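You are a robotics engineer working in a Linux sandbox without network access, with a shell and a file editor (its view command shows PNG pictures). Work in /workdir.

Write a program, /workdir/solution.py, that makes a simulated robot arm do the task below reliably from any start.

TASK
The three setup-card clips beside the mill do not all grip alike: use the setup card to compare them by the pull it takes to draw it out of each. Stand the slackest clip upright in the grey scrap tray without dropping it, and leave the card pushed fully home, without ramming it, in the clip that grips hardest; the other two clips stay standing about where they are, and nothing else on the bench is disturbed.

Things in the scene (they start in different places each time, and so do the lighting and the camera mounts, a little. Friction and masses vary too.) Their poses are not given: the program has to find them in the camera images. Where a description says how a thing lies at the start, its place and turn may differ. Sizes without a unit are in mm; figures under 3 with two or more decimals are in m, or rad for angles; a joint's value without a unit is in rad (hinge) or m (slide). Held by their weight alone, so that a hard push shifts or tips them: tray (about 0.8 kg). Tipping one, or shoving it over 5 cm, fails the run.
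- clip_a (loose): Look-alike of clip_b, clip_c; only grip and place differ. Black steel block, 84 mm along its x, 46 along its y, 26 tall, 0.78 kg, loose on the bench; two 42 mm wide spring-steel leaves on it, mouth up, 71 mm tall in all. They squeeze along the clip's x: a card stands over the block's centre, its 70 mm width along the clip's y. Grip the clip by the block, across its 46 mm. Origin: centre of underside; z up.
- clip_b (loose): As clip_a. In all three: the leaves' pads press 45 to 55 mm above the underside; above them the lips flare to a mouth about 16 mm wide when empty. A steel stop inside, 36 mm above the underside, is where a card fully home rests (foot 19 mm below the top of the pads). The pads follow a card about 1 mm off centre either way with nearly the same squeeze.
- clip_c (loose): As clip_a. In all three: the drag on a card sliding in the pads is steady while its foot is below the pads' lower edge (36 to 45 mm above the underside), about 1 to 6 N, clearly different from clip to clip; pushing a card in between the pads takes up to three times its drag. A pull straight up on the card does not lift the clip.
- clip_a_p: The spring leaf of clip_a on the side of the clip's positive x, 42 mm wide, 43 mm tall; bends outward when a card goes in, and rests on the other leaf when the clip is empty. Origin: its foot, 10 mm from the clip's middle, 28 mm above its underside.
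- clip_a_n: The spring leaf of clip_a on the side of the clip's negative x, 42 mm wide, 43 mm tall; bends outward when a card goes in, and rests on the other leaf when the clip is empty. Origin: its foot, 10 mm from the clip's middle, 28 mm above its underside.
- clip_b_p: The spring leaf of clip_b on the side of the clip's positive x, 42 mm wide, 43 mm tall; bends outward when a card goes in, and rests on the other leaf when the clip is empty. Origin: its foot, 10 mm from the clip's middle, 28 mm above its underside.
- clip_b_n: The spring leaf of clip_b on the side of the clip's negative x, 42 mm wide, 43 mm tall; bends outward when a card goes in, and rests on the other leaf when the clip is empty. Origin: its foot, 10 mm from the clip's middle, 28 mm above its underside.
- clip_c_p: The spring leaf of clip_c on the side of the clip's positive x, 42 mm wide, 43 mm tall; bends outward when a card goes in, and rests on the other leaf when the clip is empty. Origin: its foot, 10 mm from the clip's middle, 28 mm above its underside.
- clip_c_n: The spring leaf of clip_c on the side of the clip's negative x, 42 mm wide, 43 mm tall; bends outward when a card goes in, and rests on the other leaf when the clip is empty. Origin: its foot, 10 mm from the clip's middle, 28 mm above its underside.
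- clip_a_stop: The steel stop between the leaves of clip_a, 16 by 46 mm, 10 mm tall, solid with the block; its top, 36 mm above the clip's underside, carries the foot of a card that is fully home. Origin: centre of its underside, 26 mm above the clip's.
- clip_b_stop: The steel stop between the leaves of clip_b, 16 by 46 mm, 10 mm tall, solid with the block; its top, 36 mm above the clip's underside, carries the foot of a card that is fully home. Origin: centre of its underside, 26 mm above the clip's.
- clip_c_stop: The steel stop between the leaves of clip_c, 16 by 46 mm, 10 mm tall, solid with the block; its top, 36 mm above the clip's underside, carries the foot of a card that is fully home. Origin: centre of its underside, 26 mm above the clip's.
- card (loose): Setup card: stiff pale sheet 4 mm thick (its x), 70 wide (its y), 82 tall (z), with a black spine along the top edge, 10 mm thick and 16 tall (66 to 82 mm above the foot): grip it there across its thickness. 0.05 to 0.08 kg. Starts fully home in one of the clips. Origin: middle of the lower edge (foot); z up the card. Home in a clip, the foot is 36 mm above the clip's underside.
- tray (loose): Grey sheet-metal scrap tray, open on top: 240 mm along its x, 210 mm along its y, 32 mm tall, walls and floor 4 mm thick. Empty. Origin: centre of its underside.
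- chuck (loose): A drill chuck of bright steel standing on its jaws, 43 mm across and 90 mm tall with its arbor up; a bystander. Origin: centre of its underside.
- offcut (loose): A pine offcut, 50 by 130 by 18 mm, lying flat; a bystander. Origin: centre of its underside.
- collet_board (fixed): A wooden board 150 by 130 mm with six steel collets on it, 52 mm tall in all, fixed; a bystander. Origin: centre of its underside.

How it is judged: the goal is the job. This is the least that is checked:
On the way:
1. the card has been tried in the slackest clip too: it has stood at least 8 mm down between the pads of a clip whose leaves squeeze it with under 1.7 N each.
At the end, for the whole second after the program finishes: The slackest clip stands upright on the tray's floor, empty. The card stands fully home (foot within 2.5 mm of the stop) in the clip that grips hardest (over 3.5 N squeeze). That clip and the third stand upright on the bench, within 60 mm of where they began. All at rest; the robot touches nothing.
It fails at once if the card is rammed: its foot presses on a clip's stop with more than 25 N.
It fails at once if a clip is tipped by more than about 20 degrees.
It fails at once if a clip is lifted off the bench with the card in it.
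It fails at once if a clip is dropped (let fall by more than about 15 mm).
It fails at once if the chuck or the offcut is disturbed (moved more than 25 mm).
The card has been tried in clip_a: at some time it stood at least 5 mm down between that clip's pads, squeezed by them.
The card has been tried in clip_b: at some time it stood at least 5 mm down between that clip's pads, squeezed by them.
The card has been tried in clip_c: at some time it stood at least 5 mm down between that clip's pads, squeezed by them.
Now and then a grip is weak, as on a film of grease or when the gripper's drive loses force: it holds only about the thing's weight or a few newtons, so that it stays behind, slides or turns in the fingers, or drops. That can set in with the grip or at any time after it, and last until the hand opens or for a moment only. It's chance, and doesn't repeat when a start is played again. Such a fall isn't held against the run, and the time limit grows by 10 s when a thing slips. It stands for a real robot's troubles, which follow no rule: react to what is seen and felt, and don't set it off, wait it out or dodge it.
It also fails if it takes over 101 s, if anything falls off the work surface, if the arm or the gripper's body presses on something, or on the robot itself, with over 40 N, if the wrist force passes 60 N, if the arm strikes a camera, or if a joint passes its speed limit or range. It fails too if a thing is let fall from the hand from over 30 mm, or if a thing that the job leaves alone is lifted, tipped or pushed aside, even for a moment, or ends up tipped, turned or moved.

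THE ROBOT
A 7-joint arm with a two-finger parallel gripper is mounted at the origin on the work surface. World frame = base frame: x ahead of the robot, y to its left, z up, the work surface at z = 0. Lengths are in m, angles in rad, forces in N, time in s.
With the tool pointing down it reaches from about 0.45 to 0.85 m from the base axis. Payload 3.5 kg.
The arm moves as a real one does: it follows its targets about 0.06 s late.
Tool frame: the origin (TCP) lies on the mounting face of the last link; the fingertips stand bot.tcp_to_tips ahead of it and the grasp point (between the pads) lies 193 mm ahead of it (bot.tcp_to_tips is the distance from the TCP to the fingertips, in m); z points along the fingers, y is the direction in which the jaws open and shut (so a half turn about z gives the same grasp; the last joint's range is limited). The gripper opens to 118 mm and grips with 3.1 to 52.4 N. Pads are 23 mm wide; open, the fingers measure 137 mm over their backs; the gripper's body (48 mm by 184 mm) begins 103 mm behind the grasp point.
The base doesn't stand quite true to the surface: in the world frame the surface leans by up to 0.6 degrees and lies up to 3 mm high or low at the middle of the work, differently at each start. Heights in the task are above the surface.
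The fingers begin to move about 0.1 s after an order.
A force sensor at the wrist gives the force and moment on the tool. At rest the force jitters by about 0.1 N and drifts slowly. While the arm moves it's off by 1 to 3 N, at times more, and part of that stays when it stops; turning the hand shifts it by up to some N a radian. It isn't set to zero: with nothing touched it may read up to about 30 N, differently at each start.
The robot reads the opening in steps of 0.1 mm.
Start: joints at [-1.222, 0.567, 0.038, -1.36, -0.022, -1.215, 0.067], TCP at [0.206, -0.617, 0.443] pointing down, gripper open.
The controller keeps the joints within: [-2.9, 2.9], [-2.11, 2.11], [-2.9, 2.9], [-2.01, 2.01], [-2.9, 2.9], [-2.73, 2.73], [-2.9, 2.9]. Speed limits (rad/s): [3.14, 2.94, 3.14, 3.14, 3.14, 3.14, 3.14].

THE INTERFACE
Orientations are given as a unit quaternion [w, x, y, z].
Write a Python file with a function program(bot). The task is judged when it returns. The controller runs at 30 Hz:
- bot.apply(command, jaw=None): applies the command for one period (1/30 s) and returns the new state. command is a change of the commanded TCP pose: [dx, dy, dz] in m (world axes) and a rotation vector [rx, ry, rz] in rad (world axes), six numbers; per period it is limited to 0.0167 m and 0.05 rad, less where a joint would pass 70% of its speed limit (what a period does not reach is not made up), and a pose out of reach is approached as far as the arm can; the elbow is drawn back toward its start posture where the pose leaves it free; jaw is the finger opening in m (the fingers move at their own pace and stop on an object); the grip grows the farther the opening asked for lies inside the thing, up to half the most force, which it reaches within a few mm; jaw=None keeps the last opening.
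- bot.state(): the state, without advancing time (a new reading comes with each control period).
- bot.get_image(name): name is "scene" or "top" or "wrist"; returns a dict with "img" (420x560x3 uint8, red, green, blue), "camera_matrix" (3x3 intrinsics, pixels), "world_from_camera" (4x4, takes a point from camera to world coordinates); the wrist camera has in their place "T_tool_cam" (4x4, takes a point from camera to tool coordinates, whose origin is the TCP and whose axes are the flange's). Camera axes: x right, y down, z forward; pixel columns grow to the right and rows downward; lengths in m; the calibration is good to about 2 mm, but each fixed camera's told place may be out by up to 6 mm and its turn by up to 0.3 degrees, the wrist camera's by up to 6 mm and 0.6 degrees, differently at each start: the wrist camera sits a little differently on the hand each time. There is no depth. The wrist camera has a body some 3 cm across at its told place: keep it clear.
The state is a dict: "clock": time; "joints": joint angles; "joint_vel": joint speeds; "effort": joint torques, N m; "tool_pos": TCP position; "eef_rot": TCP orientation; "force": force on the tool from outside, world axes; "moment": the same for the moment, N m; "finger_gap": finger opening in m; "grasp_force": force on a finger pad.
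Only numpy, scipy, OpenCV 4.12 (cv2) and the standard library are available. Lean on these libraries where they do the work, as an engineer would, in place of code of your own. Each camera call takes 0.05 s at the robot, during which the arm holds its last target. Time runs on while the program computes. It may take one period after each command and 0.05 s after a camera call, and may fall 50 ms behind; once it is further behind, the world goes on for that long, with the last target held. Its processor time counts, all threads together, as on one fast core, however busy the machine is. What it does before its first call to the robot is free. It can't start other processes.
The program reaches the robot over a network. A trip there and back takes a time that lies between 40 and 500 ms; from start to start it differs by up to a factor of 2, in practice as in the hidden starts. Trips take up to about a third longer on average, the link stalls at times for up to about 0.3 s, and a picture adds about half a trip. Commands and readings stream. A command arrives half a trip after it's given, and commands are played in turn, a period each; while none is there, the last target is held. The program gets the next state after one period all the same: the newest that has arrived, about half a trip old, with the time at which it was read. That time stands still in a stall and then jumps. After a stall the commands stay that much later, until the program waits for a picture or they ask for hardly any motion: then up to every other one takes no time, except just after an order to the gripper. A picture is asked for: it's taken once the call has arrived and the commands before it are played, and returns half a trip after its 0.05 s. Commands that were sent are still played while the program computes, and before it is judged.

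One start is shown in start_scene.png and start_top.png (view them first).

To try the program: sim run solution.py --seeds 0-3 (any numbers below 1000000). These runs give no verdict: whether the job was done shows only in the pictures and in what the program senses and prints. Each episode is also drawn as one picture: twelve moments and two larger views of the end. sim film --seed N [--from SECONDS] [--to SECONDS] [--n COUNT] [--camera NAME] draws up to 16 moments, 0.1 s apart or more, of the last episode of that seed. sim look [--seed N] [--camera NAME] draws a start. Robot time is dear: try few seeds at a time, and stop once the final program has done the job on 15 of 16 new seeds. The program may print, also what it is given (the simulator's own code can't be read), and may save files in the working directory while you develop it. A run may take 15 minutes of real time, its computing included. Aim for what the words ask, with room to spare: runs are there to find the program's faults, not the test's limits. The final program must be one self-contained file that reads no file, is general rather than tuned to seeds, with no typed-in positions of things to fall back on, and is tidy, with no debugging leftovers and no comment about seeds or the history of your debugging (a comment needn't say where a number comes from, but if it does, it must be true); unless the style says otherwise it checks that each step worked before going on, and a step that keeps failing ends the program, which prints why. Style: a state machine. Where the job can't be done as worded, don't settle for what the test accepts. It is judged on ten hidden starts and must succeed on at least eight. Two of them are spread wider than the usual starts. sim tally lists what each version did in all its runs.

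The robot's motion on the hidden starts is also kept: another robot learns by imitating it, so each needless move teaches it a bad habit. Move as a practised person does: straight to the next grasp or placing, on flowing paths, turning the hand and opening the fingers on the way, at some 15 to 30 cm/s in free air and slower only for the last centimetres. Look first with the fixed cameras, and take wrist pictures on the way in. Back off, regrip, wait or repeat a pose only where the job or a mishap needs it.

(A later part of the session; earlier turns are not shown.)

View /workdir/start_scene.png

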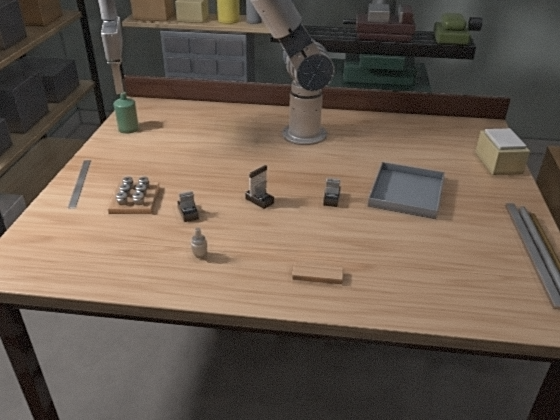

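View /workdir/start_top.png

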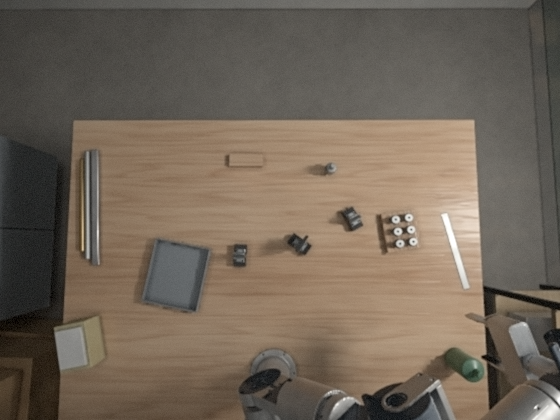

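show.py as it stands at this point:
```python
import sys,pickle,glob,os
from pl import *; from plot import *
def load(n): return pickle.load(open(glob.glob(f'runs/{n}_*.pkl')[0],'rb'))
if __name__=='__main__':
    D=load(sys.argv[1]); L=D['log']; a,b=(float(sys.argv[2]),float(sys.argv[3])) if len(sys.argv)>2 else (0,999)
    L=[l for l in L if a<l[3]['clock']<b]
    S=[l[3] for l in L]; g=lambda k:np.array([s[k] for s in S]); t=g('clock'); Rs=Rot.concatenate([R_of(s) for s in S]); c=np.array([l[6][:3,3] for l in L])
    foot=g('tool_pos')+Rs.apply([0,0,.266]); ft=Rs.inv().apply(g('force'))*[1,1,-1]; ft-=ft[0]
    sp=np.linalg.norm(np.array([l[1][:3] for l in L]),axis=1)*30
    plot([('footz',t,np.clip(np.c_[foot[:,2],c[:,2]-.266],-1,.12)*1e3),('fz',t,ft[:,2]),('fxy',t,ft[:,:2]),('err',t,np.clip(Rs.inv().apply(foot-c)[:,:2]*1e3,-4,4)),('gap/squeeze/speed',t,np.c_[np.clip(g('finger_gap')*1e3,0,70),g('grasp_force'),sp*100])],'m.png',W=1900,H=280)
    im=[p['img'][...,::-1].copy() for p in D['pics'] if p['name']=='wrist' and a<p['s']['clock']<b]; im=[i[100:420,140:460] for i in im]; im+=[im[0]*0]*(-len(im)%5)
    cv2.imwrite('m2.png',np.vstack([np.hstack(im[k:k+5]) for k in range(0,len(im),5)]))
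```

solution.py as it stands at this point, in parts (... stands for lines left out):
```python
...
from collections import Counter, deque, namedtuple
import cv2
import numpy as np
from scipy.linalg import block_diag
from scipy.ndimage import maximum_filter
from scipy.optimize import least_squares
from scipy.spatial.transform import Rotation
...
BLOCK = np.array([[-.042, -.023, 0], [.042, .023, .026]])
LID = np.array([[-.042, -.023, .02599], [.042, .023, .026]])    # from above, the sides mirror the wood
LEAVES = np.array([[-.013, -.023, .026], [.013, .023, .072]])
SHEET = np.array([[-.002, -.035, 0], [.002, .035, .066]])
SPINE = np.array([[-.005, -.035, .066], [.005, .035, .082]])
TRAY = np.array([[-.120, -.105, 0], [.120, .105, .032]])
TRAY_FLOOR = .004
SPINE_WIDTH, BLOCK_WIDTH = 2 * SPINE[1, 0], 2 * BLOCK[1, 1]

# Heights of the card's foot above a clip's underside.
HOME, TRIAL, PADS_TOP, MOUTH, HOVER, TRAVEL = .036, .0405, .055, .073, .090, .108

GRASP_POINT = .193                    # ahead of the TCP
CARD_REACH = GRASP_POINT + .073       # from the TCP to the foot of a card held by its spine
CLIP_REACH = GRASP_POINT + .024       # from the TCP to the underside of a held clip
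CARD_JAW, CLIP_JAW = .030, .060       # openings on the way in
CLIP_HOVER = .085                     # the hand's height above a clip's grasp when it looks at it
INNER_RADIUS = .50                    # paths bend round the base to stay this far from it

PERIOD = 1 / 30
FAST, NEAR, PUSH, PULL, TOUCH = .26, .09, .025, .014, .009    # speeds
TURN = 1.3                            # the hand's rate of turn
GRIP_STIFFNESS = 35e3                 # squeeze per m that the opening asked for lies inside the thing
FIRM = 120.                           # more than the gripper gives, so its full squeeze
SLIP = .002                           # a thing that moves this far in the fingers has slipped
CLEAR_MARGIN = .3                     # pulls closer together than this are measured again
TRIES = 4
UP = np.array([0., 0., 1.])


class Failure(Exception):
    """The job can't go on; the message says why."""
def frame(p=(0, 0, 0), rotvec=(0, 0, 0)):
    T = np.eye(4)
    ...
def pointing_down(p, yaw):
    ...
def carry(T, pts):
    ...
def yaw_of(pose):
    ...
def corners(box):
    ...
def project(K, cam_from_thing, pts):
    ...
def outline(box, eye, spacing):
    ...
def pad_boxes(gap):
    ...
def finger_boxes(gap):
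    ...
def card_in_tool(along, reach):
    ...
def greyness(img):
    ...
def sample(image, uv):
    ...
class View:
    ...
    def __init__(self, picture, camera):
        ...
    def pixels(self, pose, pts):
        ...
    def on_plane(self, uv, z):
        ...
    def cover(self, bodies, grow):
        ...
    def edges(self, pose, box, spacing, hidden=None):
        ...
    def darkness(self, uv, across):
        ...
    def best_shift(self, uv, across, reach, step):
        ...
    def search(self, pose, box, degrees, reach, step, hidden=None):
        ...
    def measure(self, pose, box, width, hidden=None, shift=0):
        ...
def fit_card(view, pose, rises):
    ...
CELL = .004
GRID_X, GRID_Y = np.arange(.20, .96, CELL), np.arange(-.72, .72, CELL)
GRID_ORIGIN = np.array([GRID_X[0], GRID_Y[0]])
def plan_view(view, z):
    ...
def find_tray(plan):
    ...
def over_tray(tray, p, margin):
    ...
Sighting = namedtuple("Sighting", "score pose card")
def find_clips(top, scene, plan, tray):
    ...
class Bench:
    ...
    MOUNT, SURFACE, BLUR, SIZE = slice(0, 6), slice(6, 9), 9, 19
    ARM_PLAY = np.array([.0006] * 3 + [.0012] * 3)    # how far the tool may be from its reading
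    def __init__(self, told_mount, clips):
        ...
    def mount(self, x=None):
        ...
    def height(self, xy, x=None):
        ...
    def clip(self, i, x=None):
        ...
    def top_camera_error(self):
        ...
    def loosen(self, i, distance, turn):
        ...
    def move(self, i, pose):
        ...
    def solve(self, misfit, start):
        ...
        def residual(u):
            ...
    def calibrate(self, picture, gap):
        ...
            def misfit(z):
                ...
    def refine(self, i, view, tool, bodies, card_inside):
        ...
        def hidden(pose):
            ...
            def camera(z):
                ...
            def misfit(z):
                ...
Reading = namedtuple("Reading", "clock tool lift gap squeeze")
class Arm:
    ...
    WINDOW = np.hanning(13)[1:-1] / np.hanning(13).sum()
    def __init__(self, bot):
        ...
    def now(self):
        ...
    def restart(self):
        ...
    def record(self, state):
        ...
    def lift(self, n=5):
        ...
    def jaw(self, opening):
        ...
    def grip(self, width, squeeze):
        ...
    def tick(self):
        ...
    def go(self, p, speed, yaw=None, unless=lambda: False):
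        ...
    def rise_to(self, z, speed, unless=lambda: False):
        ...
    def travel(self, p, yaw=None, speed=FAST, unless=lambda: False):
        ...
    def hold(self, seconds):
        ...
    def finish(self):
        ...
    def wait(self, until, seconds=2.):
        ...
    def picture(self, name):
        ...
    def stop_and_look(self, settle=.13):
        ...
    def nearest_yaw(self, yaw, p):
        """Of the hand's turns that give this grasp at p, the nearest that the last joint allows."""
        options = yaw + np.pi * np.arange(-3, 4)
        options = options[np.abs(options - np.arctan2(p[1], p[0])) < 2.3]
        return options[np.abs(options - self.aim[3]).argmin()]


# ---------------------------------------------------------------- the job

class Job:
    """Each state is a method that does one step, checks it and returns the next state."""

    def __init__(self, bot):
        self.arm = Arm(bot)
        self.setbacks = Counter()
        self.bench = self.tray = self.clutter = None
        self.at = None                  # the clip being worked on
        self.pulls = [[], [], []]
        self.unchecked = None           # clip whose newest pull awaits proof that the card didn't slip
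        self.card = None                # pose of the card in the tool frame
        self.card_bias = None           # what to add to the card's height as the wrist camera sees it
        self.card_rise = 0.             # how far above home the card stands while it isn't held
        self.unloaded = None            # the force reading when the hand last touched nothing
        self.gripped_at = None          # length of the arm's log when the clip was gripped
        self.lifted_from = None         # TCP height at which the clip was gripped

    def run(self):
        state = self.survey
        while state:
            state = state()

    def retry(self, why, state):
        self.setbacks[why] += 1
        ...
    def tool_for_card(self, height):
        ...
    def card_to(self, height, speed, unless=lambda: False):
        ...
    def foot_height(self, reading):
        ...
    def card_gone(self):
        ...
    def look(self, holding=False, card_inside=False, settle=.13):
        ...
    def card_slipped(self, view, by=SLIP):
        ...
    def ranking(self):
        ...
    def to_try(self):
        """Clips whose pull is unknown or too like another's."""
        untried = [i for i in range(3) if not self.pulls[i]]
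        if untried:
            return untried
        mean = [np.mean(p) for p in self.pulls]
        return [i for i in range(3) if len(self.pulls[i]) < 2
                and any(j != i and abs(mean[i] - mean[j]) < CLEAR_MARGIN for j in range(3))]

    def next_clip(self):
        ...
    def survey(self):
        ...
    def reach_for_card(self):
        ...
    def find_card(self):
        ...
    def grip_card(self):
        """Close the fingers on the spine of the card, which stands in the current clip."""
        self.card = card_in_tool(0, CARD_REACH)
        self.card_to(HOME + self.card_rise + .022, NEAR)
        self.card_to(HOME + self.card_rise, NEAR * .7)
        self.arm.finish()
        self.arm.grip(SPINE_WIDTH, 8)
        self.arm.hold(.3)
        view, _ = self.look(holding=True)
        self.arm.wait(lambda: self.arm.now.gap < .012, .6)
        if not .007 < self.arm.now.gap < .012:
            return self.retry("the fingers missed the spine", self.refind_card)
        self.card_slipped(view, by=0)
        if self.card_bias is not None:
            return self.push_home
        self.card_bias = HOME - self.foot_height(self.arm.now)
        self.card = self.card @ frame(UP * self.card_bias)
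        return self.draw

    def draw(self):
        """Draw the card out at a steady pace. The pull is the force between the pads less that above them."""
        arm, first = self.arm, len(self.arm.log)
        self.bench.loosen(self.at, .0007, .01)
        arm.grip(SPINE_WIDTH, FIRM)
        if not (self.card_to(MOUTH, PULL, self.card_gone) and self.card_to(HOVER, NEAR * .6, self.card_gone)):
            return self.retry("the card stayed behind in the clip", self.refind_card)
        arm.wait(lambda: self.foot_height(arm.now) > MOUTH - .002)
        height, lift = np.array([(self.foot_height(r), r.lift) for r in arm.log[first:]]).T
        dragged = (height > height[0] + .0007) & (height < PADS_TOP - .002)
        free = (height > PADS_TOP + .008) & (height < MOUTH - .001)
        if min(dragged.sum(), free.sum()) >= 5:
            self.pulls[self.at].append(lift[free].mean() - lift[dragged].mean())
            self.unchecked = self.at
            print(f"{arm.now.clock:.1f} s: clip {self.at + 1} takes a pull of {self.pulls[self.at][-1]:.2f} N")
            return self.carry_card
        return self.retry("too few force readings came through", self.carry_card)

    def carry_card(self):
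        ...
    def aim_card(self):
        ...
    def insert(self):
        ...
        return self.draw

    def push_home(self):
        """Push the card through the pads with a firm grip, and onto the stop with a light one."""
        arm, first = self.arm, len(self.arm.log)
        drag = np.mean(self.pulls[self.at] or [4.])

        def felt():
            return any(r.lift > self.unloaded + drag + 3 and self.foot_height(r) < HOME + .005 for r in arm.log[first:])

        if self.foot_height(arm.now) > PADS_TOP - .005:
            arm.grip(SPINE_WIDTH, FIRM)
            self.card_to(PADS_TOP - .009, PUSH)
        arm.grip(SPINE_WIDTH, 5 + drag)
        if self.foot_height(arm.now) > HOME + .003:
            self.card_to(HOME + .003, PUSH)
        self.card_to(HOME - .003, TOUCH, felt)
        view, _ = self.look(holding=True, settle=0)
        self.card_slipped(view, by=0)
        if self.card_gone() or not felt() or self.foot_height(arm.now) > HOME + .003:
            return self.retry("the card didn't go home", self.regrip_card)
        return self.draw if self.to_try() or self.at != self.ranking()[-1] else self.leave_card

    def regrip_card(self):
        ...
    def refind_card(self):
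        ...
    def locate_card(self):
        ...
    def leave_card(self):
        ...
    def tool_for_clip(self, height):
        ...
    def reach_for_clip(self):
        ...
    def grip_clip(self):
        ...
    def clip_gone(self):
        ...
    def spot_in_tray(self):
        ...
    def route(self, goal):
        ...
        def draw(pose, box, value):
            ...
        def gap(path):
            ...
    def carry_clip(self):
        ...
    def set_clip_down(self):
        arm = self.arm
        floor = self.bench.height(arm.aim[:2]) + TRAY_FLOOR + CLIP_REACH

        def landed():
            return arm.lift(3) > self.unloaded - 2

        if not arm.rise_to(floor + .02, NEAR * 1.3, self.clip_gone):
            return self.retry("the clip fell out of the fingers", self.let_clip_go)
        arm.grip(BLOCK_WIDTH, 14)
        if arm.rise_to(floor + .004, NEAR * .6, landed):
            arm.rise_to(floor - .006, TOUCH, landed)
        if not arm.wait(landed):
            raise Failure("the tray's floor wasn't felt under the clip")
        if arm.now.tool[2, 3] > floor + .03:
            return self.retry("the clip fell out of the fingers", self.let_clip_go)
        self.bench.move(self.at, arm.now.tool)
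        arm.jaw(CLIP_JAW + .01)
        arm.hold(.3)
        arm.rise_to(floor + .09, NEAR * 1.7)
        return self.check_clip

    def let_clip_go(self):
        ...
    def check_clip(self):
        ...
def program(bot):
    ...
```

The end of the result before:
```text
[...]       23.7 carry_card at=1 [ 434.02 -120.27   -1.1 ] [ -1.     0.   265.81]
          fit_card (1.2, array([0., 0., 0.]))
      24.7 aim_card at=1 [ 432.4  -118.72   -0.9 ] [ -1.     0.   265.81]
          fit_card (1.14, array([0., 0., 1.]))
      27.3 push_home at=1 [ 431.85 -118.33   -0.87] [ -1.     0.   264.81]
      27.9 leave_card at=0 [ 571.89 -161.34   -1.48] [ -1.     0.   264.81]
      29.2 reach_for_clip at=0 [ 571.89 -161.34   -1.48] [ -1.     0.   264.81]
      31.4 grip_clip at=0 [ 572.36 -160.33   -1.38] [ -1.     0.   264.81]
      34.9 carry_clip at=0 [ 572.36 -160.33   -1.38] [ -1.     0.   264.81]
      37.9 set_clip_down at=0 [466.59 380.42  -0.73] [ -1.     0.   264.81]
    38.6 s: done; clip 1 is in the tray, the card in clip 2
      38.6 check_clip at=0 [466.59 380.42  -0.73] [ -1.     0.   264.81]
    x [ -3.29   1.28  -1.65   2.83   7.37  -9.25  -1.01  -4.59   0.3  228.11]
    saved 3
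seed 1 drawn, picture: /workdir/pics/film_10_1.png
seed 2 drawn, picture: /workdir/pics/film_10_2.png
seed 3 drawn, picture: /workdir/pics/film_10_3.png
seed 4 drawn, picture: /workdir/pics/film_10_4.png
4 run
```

```bash
cd /workdir; cat > prof.py <<'E'
from show import *
def segs(n):
    D=load(n); out=[]; seen=set()
    for l in D['log']:
        s=l[3]
        if s['clock'] in seen or l[5] is None: continue
        seen.add(s['clock']); tag=l[0]; R=R_of(s)
        kind={'aim_card':'in','insert':'in','push_home':'in','draw':'out','carry_card':'out'}.get(tag)
        if kind is None: continue
        h=(s['tool_pos']+R.apply(l[5][:3,3]))[2]-D['clips'][l[4]][2,3]
        if not out or out[-1][0]!=(kind,l[4]): out.append(((kind,l[4]),[]))
        out[-1][1].append([s['clock'],h*1e3,s['force'][2],*R.inv().apply(s['force'])[:2],*R.inv().apply(s['moment'])])
    return [(k,np.array(v)) for k,v in out if min(x[1] for x in v)<60]
if __name__=='__main__':
  rows=[]
  for n in sys.argv[1:]:
    S=segs(n); row=[]
    for i in range(3):
        im=np.full((380,620,3),255,np.uint8); X=lambda h:(h-32)*11; Y=lambda f:260-f*40
        for f in range(-3,7): cv2.line(im,(0,int(Y(f))),(620,int(Y(f))),(210,)*3 if f else (0,0,0))
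        for h in range(35,90,5): cv2.line(im,(X(h),0),(X(h),380),(210,)*3); cv2.putText(im,str(h),(X(h),375),0,.4,0)
        ss=[(k,v) for k,v in S if k[1]==i]; base=np.mean(np.concatenate([v[(v[:,1]>65)&(v[:,1]<85),2] for k,v in ss]))
        for k,v in ss: cv2.polylines(im,[np.c_[X(v[:,1]),Y(v[:,2]-base)].astype(np.int32)],False,(0,0,220) if k[0]=='out' else (220,0,0),1,cv2.LINE_AA)
        cv2.putText(im,f'run {n} clip {i+1} base {base:.2f}',(300,20),0,.6,0); row.append(im)
    rows.append(np.hstack(row))
    L=load(n)['log']; f=np.array([l[3]['force'][2] for l in L]); f-=f[0]; tags=[l[0] for l in L]
    print(n,{t:round(float(max(a for a,b in zip(f,tags) if b==t)),1) for t in dict.fromkeys(tags)})
  cv2.imwrite('m.png',np.vstack(rows))
E
python3 prof.py 4 5 6 3
```

View /workdir/m.png

```text
4 {'reach_for_card': 1.7, 'find_card': 1.0, 'grip_card': 0.7, 'draw': 4.8, 'carry_card': 0.2, 'aim_card': 0.2, 'insert': 5.6, 'push_home': 16.9, 'regrip_card': 17.2, 'locate_card': 0.5, 'leave_card': 12.1, 'reach_for_clip': 1.2, 'grip_clip': 1.4, 'carry_clip': 6.8, 'set_clip_down': 22.0, 'check_clip': 0.9}
5 {'reach_for_card': 1.1, 'find_card': 0.7, 'grip_card': 0.7, 'draw': 9.2, 'carry_card': 0.8, 'aim_card': 0.4, 'insert': 7.3, 'push_home': 19.1, 'leave_card': 16.4, 'reach_for_clip': 1.3, 'grip_clip': 2.9, 'carry_clip': 2.3, 'set_clip_down': 31.4, 'check_clip': 0.6}
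6 {'reach_for_card': 0.9, 'find_card': 0.0, 'grip_card': 0.6, 'draw': 0.3, 'carry_card': 0.5, 'aim_card': 0.3, 'insert': 4.7, 'push_home': 12.6, 'leave_card': 12.0, 'reach_for_clip': 1.4, 'grip_clip': 0.9, 'carry_clip': 0.4, 'set_clip_down': 29.7, 'check_clip': 0.6}
3 {'reach_for_card': 1.5, 'find_card': 0.2, 'grip_card': 1.3, 'draw': 1.5, 'carry_card': 1.0, 'aim_card': 0.7, 'insert': 4.5, 'push_home': 17.3, 'leave_card': 17.0, 'reach_for_clip': 1.2, 'grip_clip': 3.7, 'carry_clip': -4.2, 'set_clip_down': 19.7, 'check_clip': 0.7}
```

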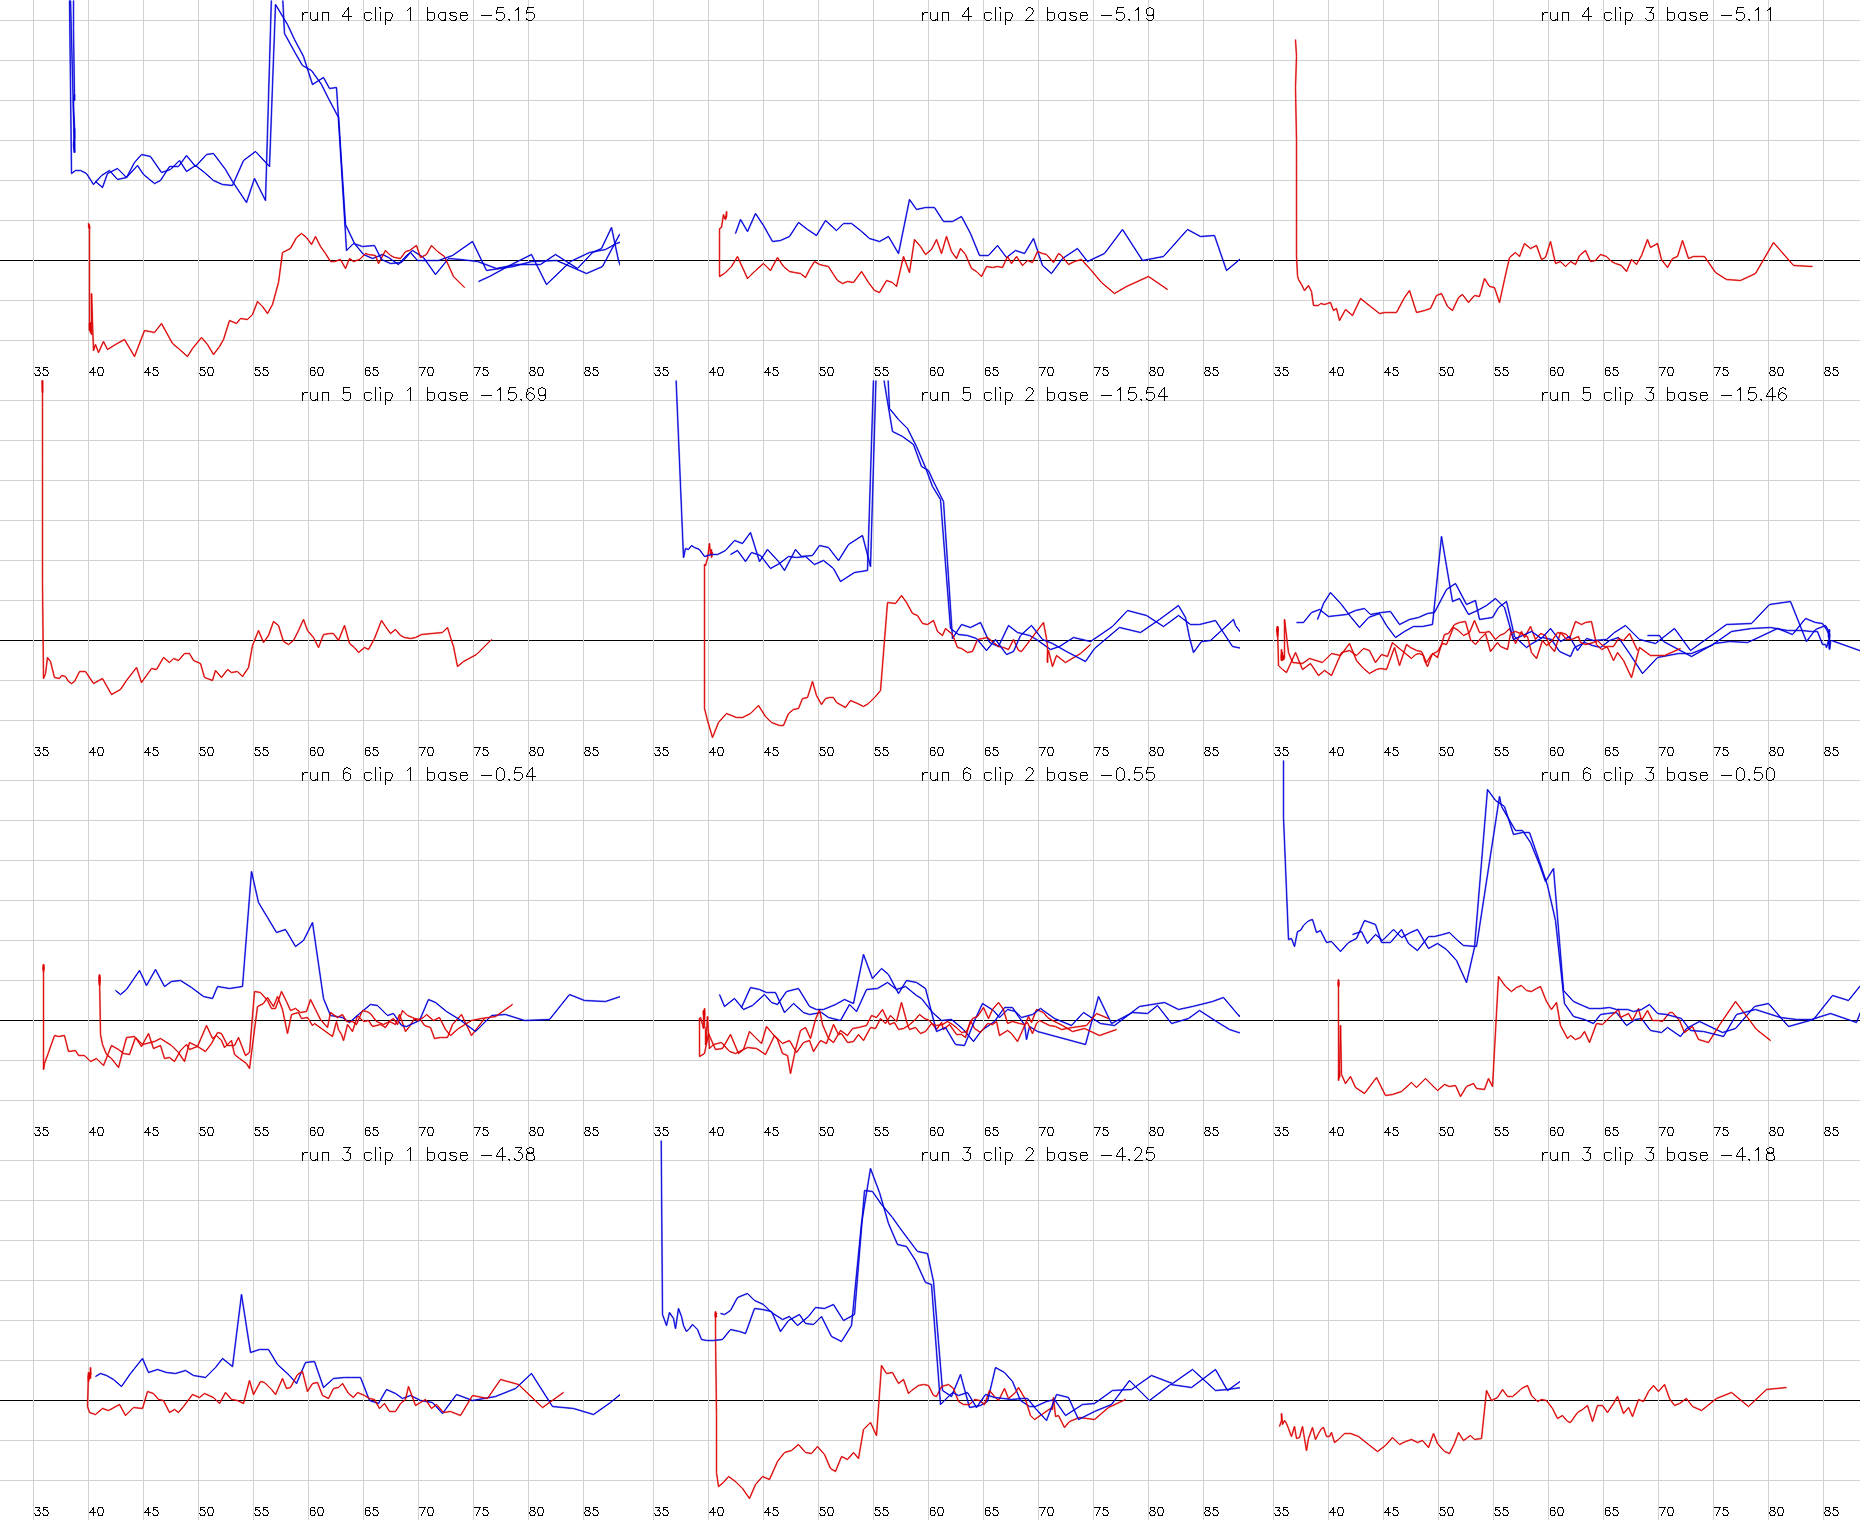

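```bash
cd /workdir; cat > t9.py <<'E'
from prof import *
np.set_printoptions(precision=2,suppress=True,linewidth=170)
log,P=pickle.load(open('d/p1.pkl','rb'))
def uniq(L):
    t=np.array([l[3]['clock'] for l in L]); _,i=np.unique(t,return_index=True); return t[i],np.array([l[3]['force'] for l in L])[i]
for tag in ('dn0.01','up0.01','dn0.02','up0.02','dn0.04'):
    t,f=uniq([l for l in log if l[0]==tag][8:]); f=f-f.mean(0); print(tag,f.std(0),np.array([np.mean(f[k:]*f[:-k])/f.var() for k in (1,2,3,5,8,12) if k<len(f)]))
for n in (0,4,5,6,3):
    D=load(n); print('run',n)
    for k,v in segs(n):
        h=v[:,1]-(np.median([x[3][9+3*0:][0]*0 for x in D['hist']]) ); f=v[:,2]
        i=k[1]; x=[q[3] for q in D['hist'] if q[0]=='leave_card'][0]; x1=D['hist'][-1][3]
        mid=np.array([D['hist'][0][3][10+3*j:12+3*j] for j in range(3)]).mean(0)
        h=h+(D['clips'][i][2,3]-(x[6]+x[7:9]@(x[10+3*i:12+3*i]-mid)))*1e3
        m=lambda a,b:f[(h>a)&(h<b)].mean()
        lo=h.min()+.7
        if k[0]=='out': print(' ',i+1,'out',np.array([m(63,72)-m(lo,53),m(56.5,61)-m(lo,53),m(56.5,72)-m(lo,53),m(63,72)]))
        else: print(' ',i+1,'            in ',np.array([m(42,52)-m(63,72),m(56,60)-m(63,72),m(63,72)]))
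E
python3 t9.py
```

```text
dn0.01 [0.21 0.24 0.21] [ 0.56  0.31  0.13 -0.08 -0.15 -0.05]
up0.01 [0.2  0.21 0.26] [0.58 0.35 0.23 0.1  0.05 0.13]
dn0.02 [0.28 0.26 0.2 ] [ 0.39  0.11  0.01  0.06 -0.03 -0.2 ]
up0.02 [0.33 0.22 0.21] [ 0.51  0.3   0.13 -0.21 -0.32 -0.01]
dn0.04 [0.29 0.36 0.25] [ 0.09 -0.29  0.01 -0.35  0.01 -1.04]
run 0
  3 out [  0.89   1.18   0.98 -18.11]
  1             in  [  2.13   3.63 -18.11]
  1 out [  1.66   2.23   1.84 -18.12]
  2             in  [  0.28   0.89 -17.82]
  2 out [  0.41   0.7    0.46 -18.  ]
  1             in  [  1.65   3.69 -17.78]
run 4
  3 out [ 1.15  1.28  1.18 -5.05]
  2             in  [ 0.66  1.24 -5.07]
  2 out [ 0.22  0.53  0.32 -5.23]
  1             in  [ 2.17  4.89 -5.01]
  1 out [ 2.18  2.24  2.19 -5.04]
  1             in  [ 2.15  5.32 -5.03]
run 5
  1 out [  0.88   1.01   0.91 -15.63]
  2             in  [  1.89   5.05 -15.41]
  2 out [  1.53   2.34   1.78 -15.72]
  3             in  [  0.78   1.15 -15.59]
  3 out [  0.61   0.71   0.64 -15.35]
  3             in  [  0.55   1.13 -15.39]
  3 out [  0.4    0.61   0.47 -15.53]
  2             in  [  2.23   5.18 -15.57]
run 6
  1 out [ 0.54  0.79  0.61 -0.68]
  2             in  [ 0.55  0.94 -0.66]
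  2 out [ 0.3   0.45  0.35 -0.72]
  3             in  [ 2.05  4.48 -0.54]
  3 out [ 1.69  2.34  1.82 -0.48]
  2             in  [ 0.41  0.98 -0.5 ]
  2 out [ 0.59  0.54  0.56 -0.57]
  1             in  [ 0.7   2.02 -0.39]
  1 out [ 0.69  0.99  0.78 -0.49]
  3             in  [ 1.83  3.98 -0.23]
run 3
  3 out [ 0.89  1.05  0.88 -4.25]
  2             in  [ 2.12  4.   -4.09]
  2 out [ 1.61  1.99  1.76 -4.29]
  1             in  [ 0.41  0.65 -4.14]
  1 out [ 0.13  0.49  0.26 -4.35]
  2             in  [ 1.96  3.73 -4.27]
```

```bash
cd /workdir; python3 - <<'E'
s=open('solution.py').read()
def cut(a,b,new=''):
    global s
    i=s.index(a); j=s.index(b,i); s=s[:i]+new+s[j:]
def rep(a,b):
    global s
    assert a in s,a
    s=s.replace(a,b)
rep("# ---------------------------------------------------------------- the job\n",'''# ---------------------------------------------------------------- the job

def pull_from(clock, height, lift):
    """The drag on a card, from the force on the hand against the height of the foot as it is drawn out.

    The drag is steady until the foot leaves the pads; then the lips help the card on for a few mm.
    That shape is fitted along with the sensor's zero, allowing for its jitter and its slow wander,
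    and averaged over the heights at which the pads may really end."""
    lag = np.abs(clock - clock[:, None])
    noise = .1 ** 2 * np.eye(len(clock)) + .2 ** 2 * np.exp(-lag / .07) + .12 ** 2 * np.exp(-lag / 2)
    whiten = np.linalg.inv(np.linalg.cholesky(noise))
    pulls, costs = [], []
    for error in np.arange(-.004, .0041, .00025):
        shape = np.interp(height - PADS_TOP - error, [-.0003, .0003, .005, .007], [-1, .35, .25, 0])
        (pull, _), misfit, *_ = np.linalg.lstsq(whiten @ np.c_[shape, np.ones_like(shape)], whiten @ lift)
        pulls.append(pull)
        costs.append(misfit.sum() + (error / .0015) ** 2)
    return np.average(pulls, weights=np.exp((min(costs) - np.array(costs)) / 2))

''')
cut("        height, lift = np.array","            self.unchecked = self.at",'''        clock, height, lift = np.array([(r.clock, self.foot_height(r), r.lift) for r in arm.log[first:]]).T
        sliding = (height > height[0] + .001) & (height < CLEAR)
        if min(np.sum(sliding & (height < PADS_TOP - .002)), np.sum(sliding & (height > PADS_TOP + .002))) >= 8:
            self.pulls[self.at].append(pull_from(clock[sliding], height[sliding], lift[sliding]))
''')
rep("Draw the card out at a steady pace. The pull is the force between the pads less that above them.","Draw the card out at a slow, steady pace and measure the pull.")
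rep("self.card_to(MOUTH, PULL, self.card_gone)","self.card_to(CLEAR + .001, PULL, self.card_gone)")
rep("self.foot_height(arm.now) > MOUTH - .002)","self.foot_height(arm.now) > CLEAR)")
rep("HOME, TRIAL, PADS_TOP, MOUTH, HOVER, TRAVEL = .036, .0405, .055, .073, .090, .108","HOME, TRIAL, PADS_TOP, CLEAR, MOUTH, HOVER, TRAVEL = .036, .0405, .055, .065, .072, .090, .108")
rep(".025, .014, .009",".025, .011, .009")
rep("CLEAR_MARGIN = .3 ","LEAST_MARGIN = .17"); rep("CLEAR_MARGIN","LEAST_MARGIN")
rep("self.unloaded + drag + 3 and self.foot_height(r) < HOME + .005","self.unloaded + drag + 2.5 and self.foot_height(r) < HOME + .006")
rep("5 + drag)","2.5 + drag)")
rep("self.card_to(HOME - .003, TOUCH","self.card_to(HOME - .0045, TOUCH")
rep("not felt() or self.foot_height(arm.now) > HOME + .003","not felt or self.foot_height(arm.now) > HOME + .005")
rep("        self.card_slipped(view, by=0)\n        if self.card_gone() or not felt ","        felt = on_stop()\n        self.card_slipped(view, by=0)\n        if self.card_gone() or not felt ")
rep("def felt():","def on_stop():"); rep("TOUCH, felt)","TOUCH, on_stop)")
rep("arm.grip(BLOCK_WIDTH, 14)","arm.grip(BLOCK_WIDTH, 10)")
rep("self.arm.grip(SPINE_WIDTH, 8)","self.arm.grip(SPINE_WIDTH, 5)")
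open('solution.py','w').write(s)
E
cat > t10.py <<'E'
from prof import *; from solution import pull_from
def pulls(n):
    D=load(n); out=[]
    for k,v in segs(n):
        i=k[1]; x=[q[3] for q in D['hist'] if q[1]<=v[-1,0]][-1]
        mid=np.array([D['hist'][0][3][10+3*j:12+3*j] for j in range(3)]).mean(0)
        h=v[:,1]+(D['clips'][i][2,3]-(x[6]+x[7:9]@(x[10+3*i:12+3*i]-mid)))*1e3
        m=(h>h.min()+1)&(h<65); f=v[:,2]
        if k[0]=='out': out.append(f'{i+1}:pull {pull_from(v[m,0],h[m]/1e3,f[m]):.2f}')
        elif ((h>63)&(h<72)).any(): out.append(f'{i+1}:(in {f[(h>56)&(h<60)].mean()-f[(h>63)&(h<72)].mean():.2f})')
    return out
if __name__=='__main__':
  for n in sys.argv[1:]:
    print(n,*pulls(n)); L=load(n)['log']; f0=L[0][3]['force'][2]
    for t in ('draw','leave_card','set_clip_down'):
        q=[l[3] for l in L if l[0]==t]
        if q: s=max(q,key=lambda s:s['force'][2]) if t!='leave_card' else q[0]; print('     ',t,'%.1f N squeeze %.1f'%(s['force'][2]-f0,s['grasp_force']),end='')
    print()
E
python3 t10.py 0 4 5 6 3
```

```text
0 3:pull 0.95 1:(in 3.83) 1:pull 1.91 2:(in 0.89) 2:pull 0.43 1:(in 3.81)
      draw 6.9 N squeeze 26.2      leave_card 5.7 N squeeze 26.2      set_clip_down 13.6 N squeeze 26.2
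4 3:pull 0.89 2:(in 1.00) 2:pull 0.43 1:(in 4.00) 1:pull 1.49 1:(in 5.32)
      draw 4.8 N squeeze 8.6      leave_card 12.1 N squeeze 7.0      set_clip_down 22.0 N squeeze 14.3
5 1:pull 0.73 2:(in 5.05) 2:pull 1.76 3:(in 1.08) 3:pull 0.44 3:(in 0.78) 3:pull 0.39 2:(in 5.18)
      draw 9.2 N squeeze 13.9      leave_card 15.9 N squeeze 7.9      set_clip_down 31.4 N squeeze 14.9
6 1:pull 0.78 2:(in 0.90) 2:pull 0.26 3:(in 4.69) 3:pull 1.85 2:(in 0.98) 2:pull 0.31 1:(in 2.02) 1:pull 0.93 3:(in 3.98)
      draw 0.3 N squeeze 26.2      leave_card 12.0 N squeeze 6.5      set_clip_down 29.7 N squeeze 15.4
3 3:pull 0.86 2:(in 4.14) 2:pull 1.47 1:(in 0.65) 1:pull 0.32 2:(in 3.73)
      draw 1.5 N squeeze 26.2      leave_card 17.0 N squeeze 8.6      set_clip_down 19.7 N squeeze 17.3
```

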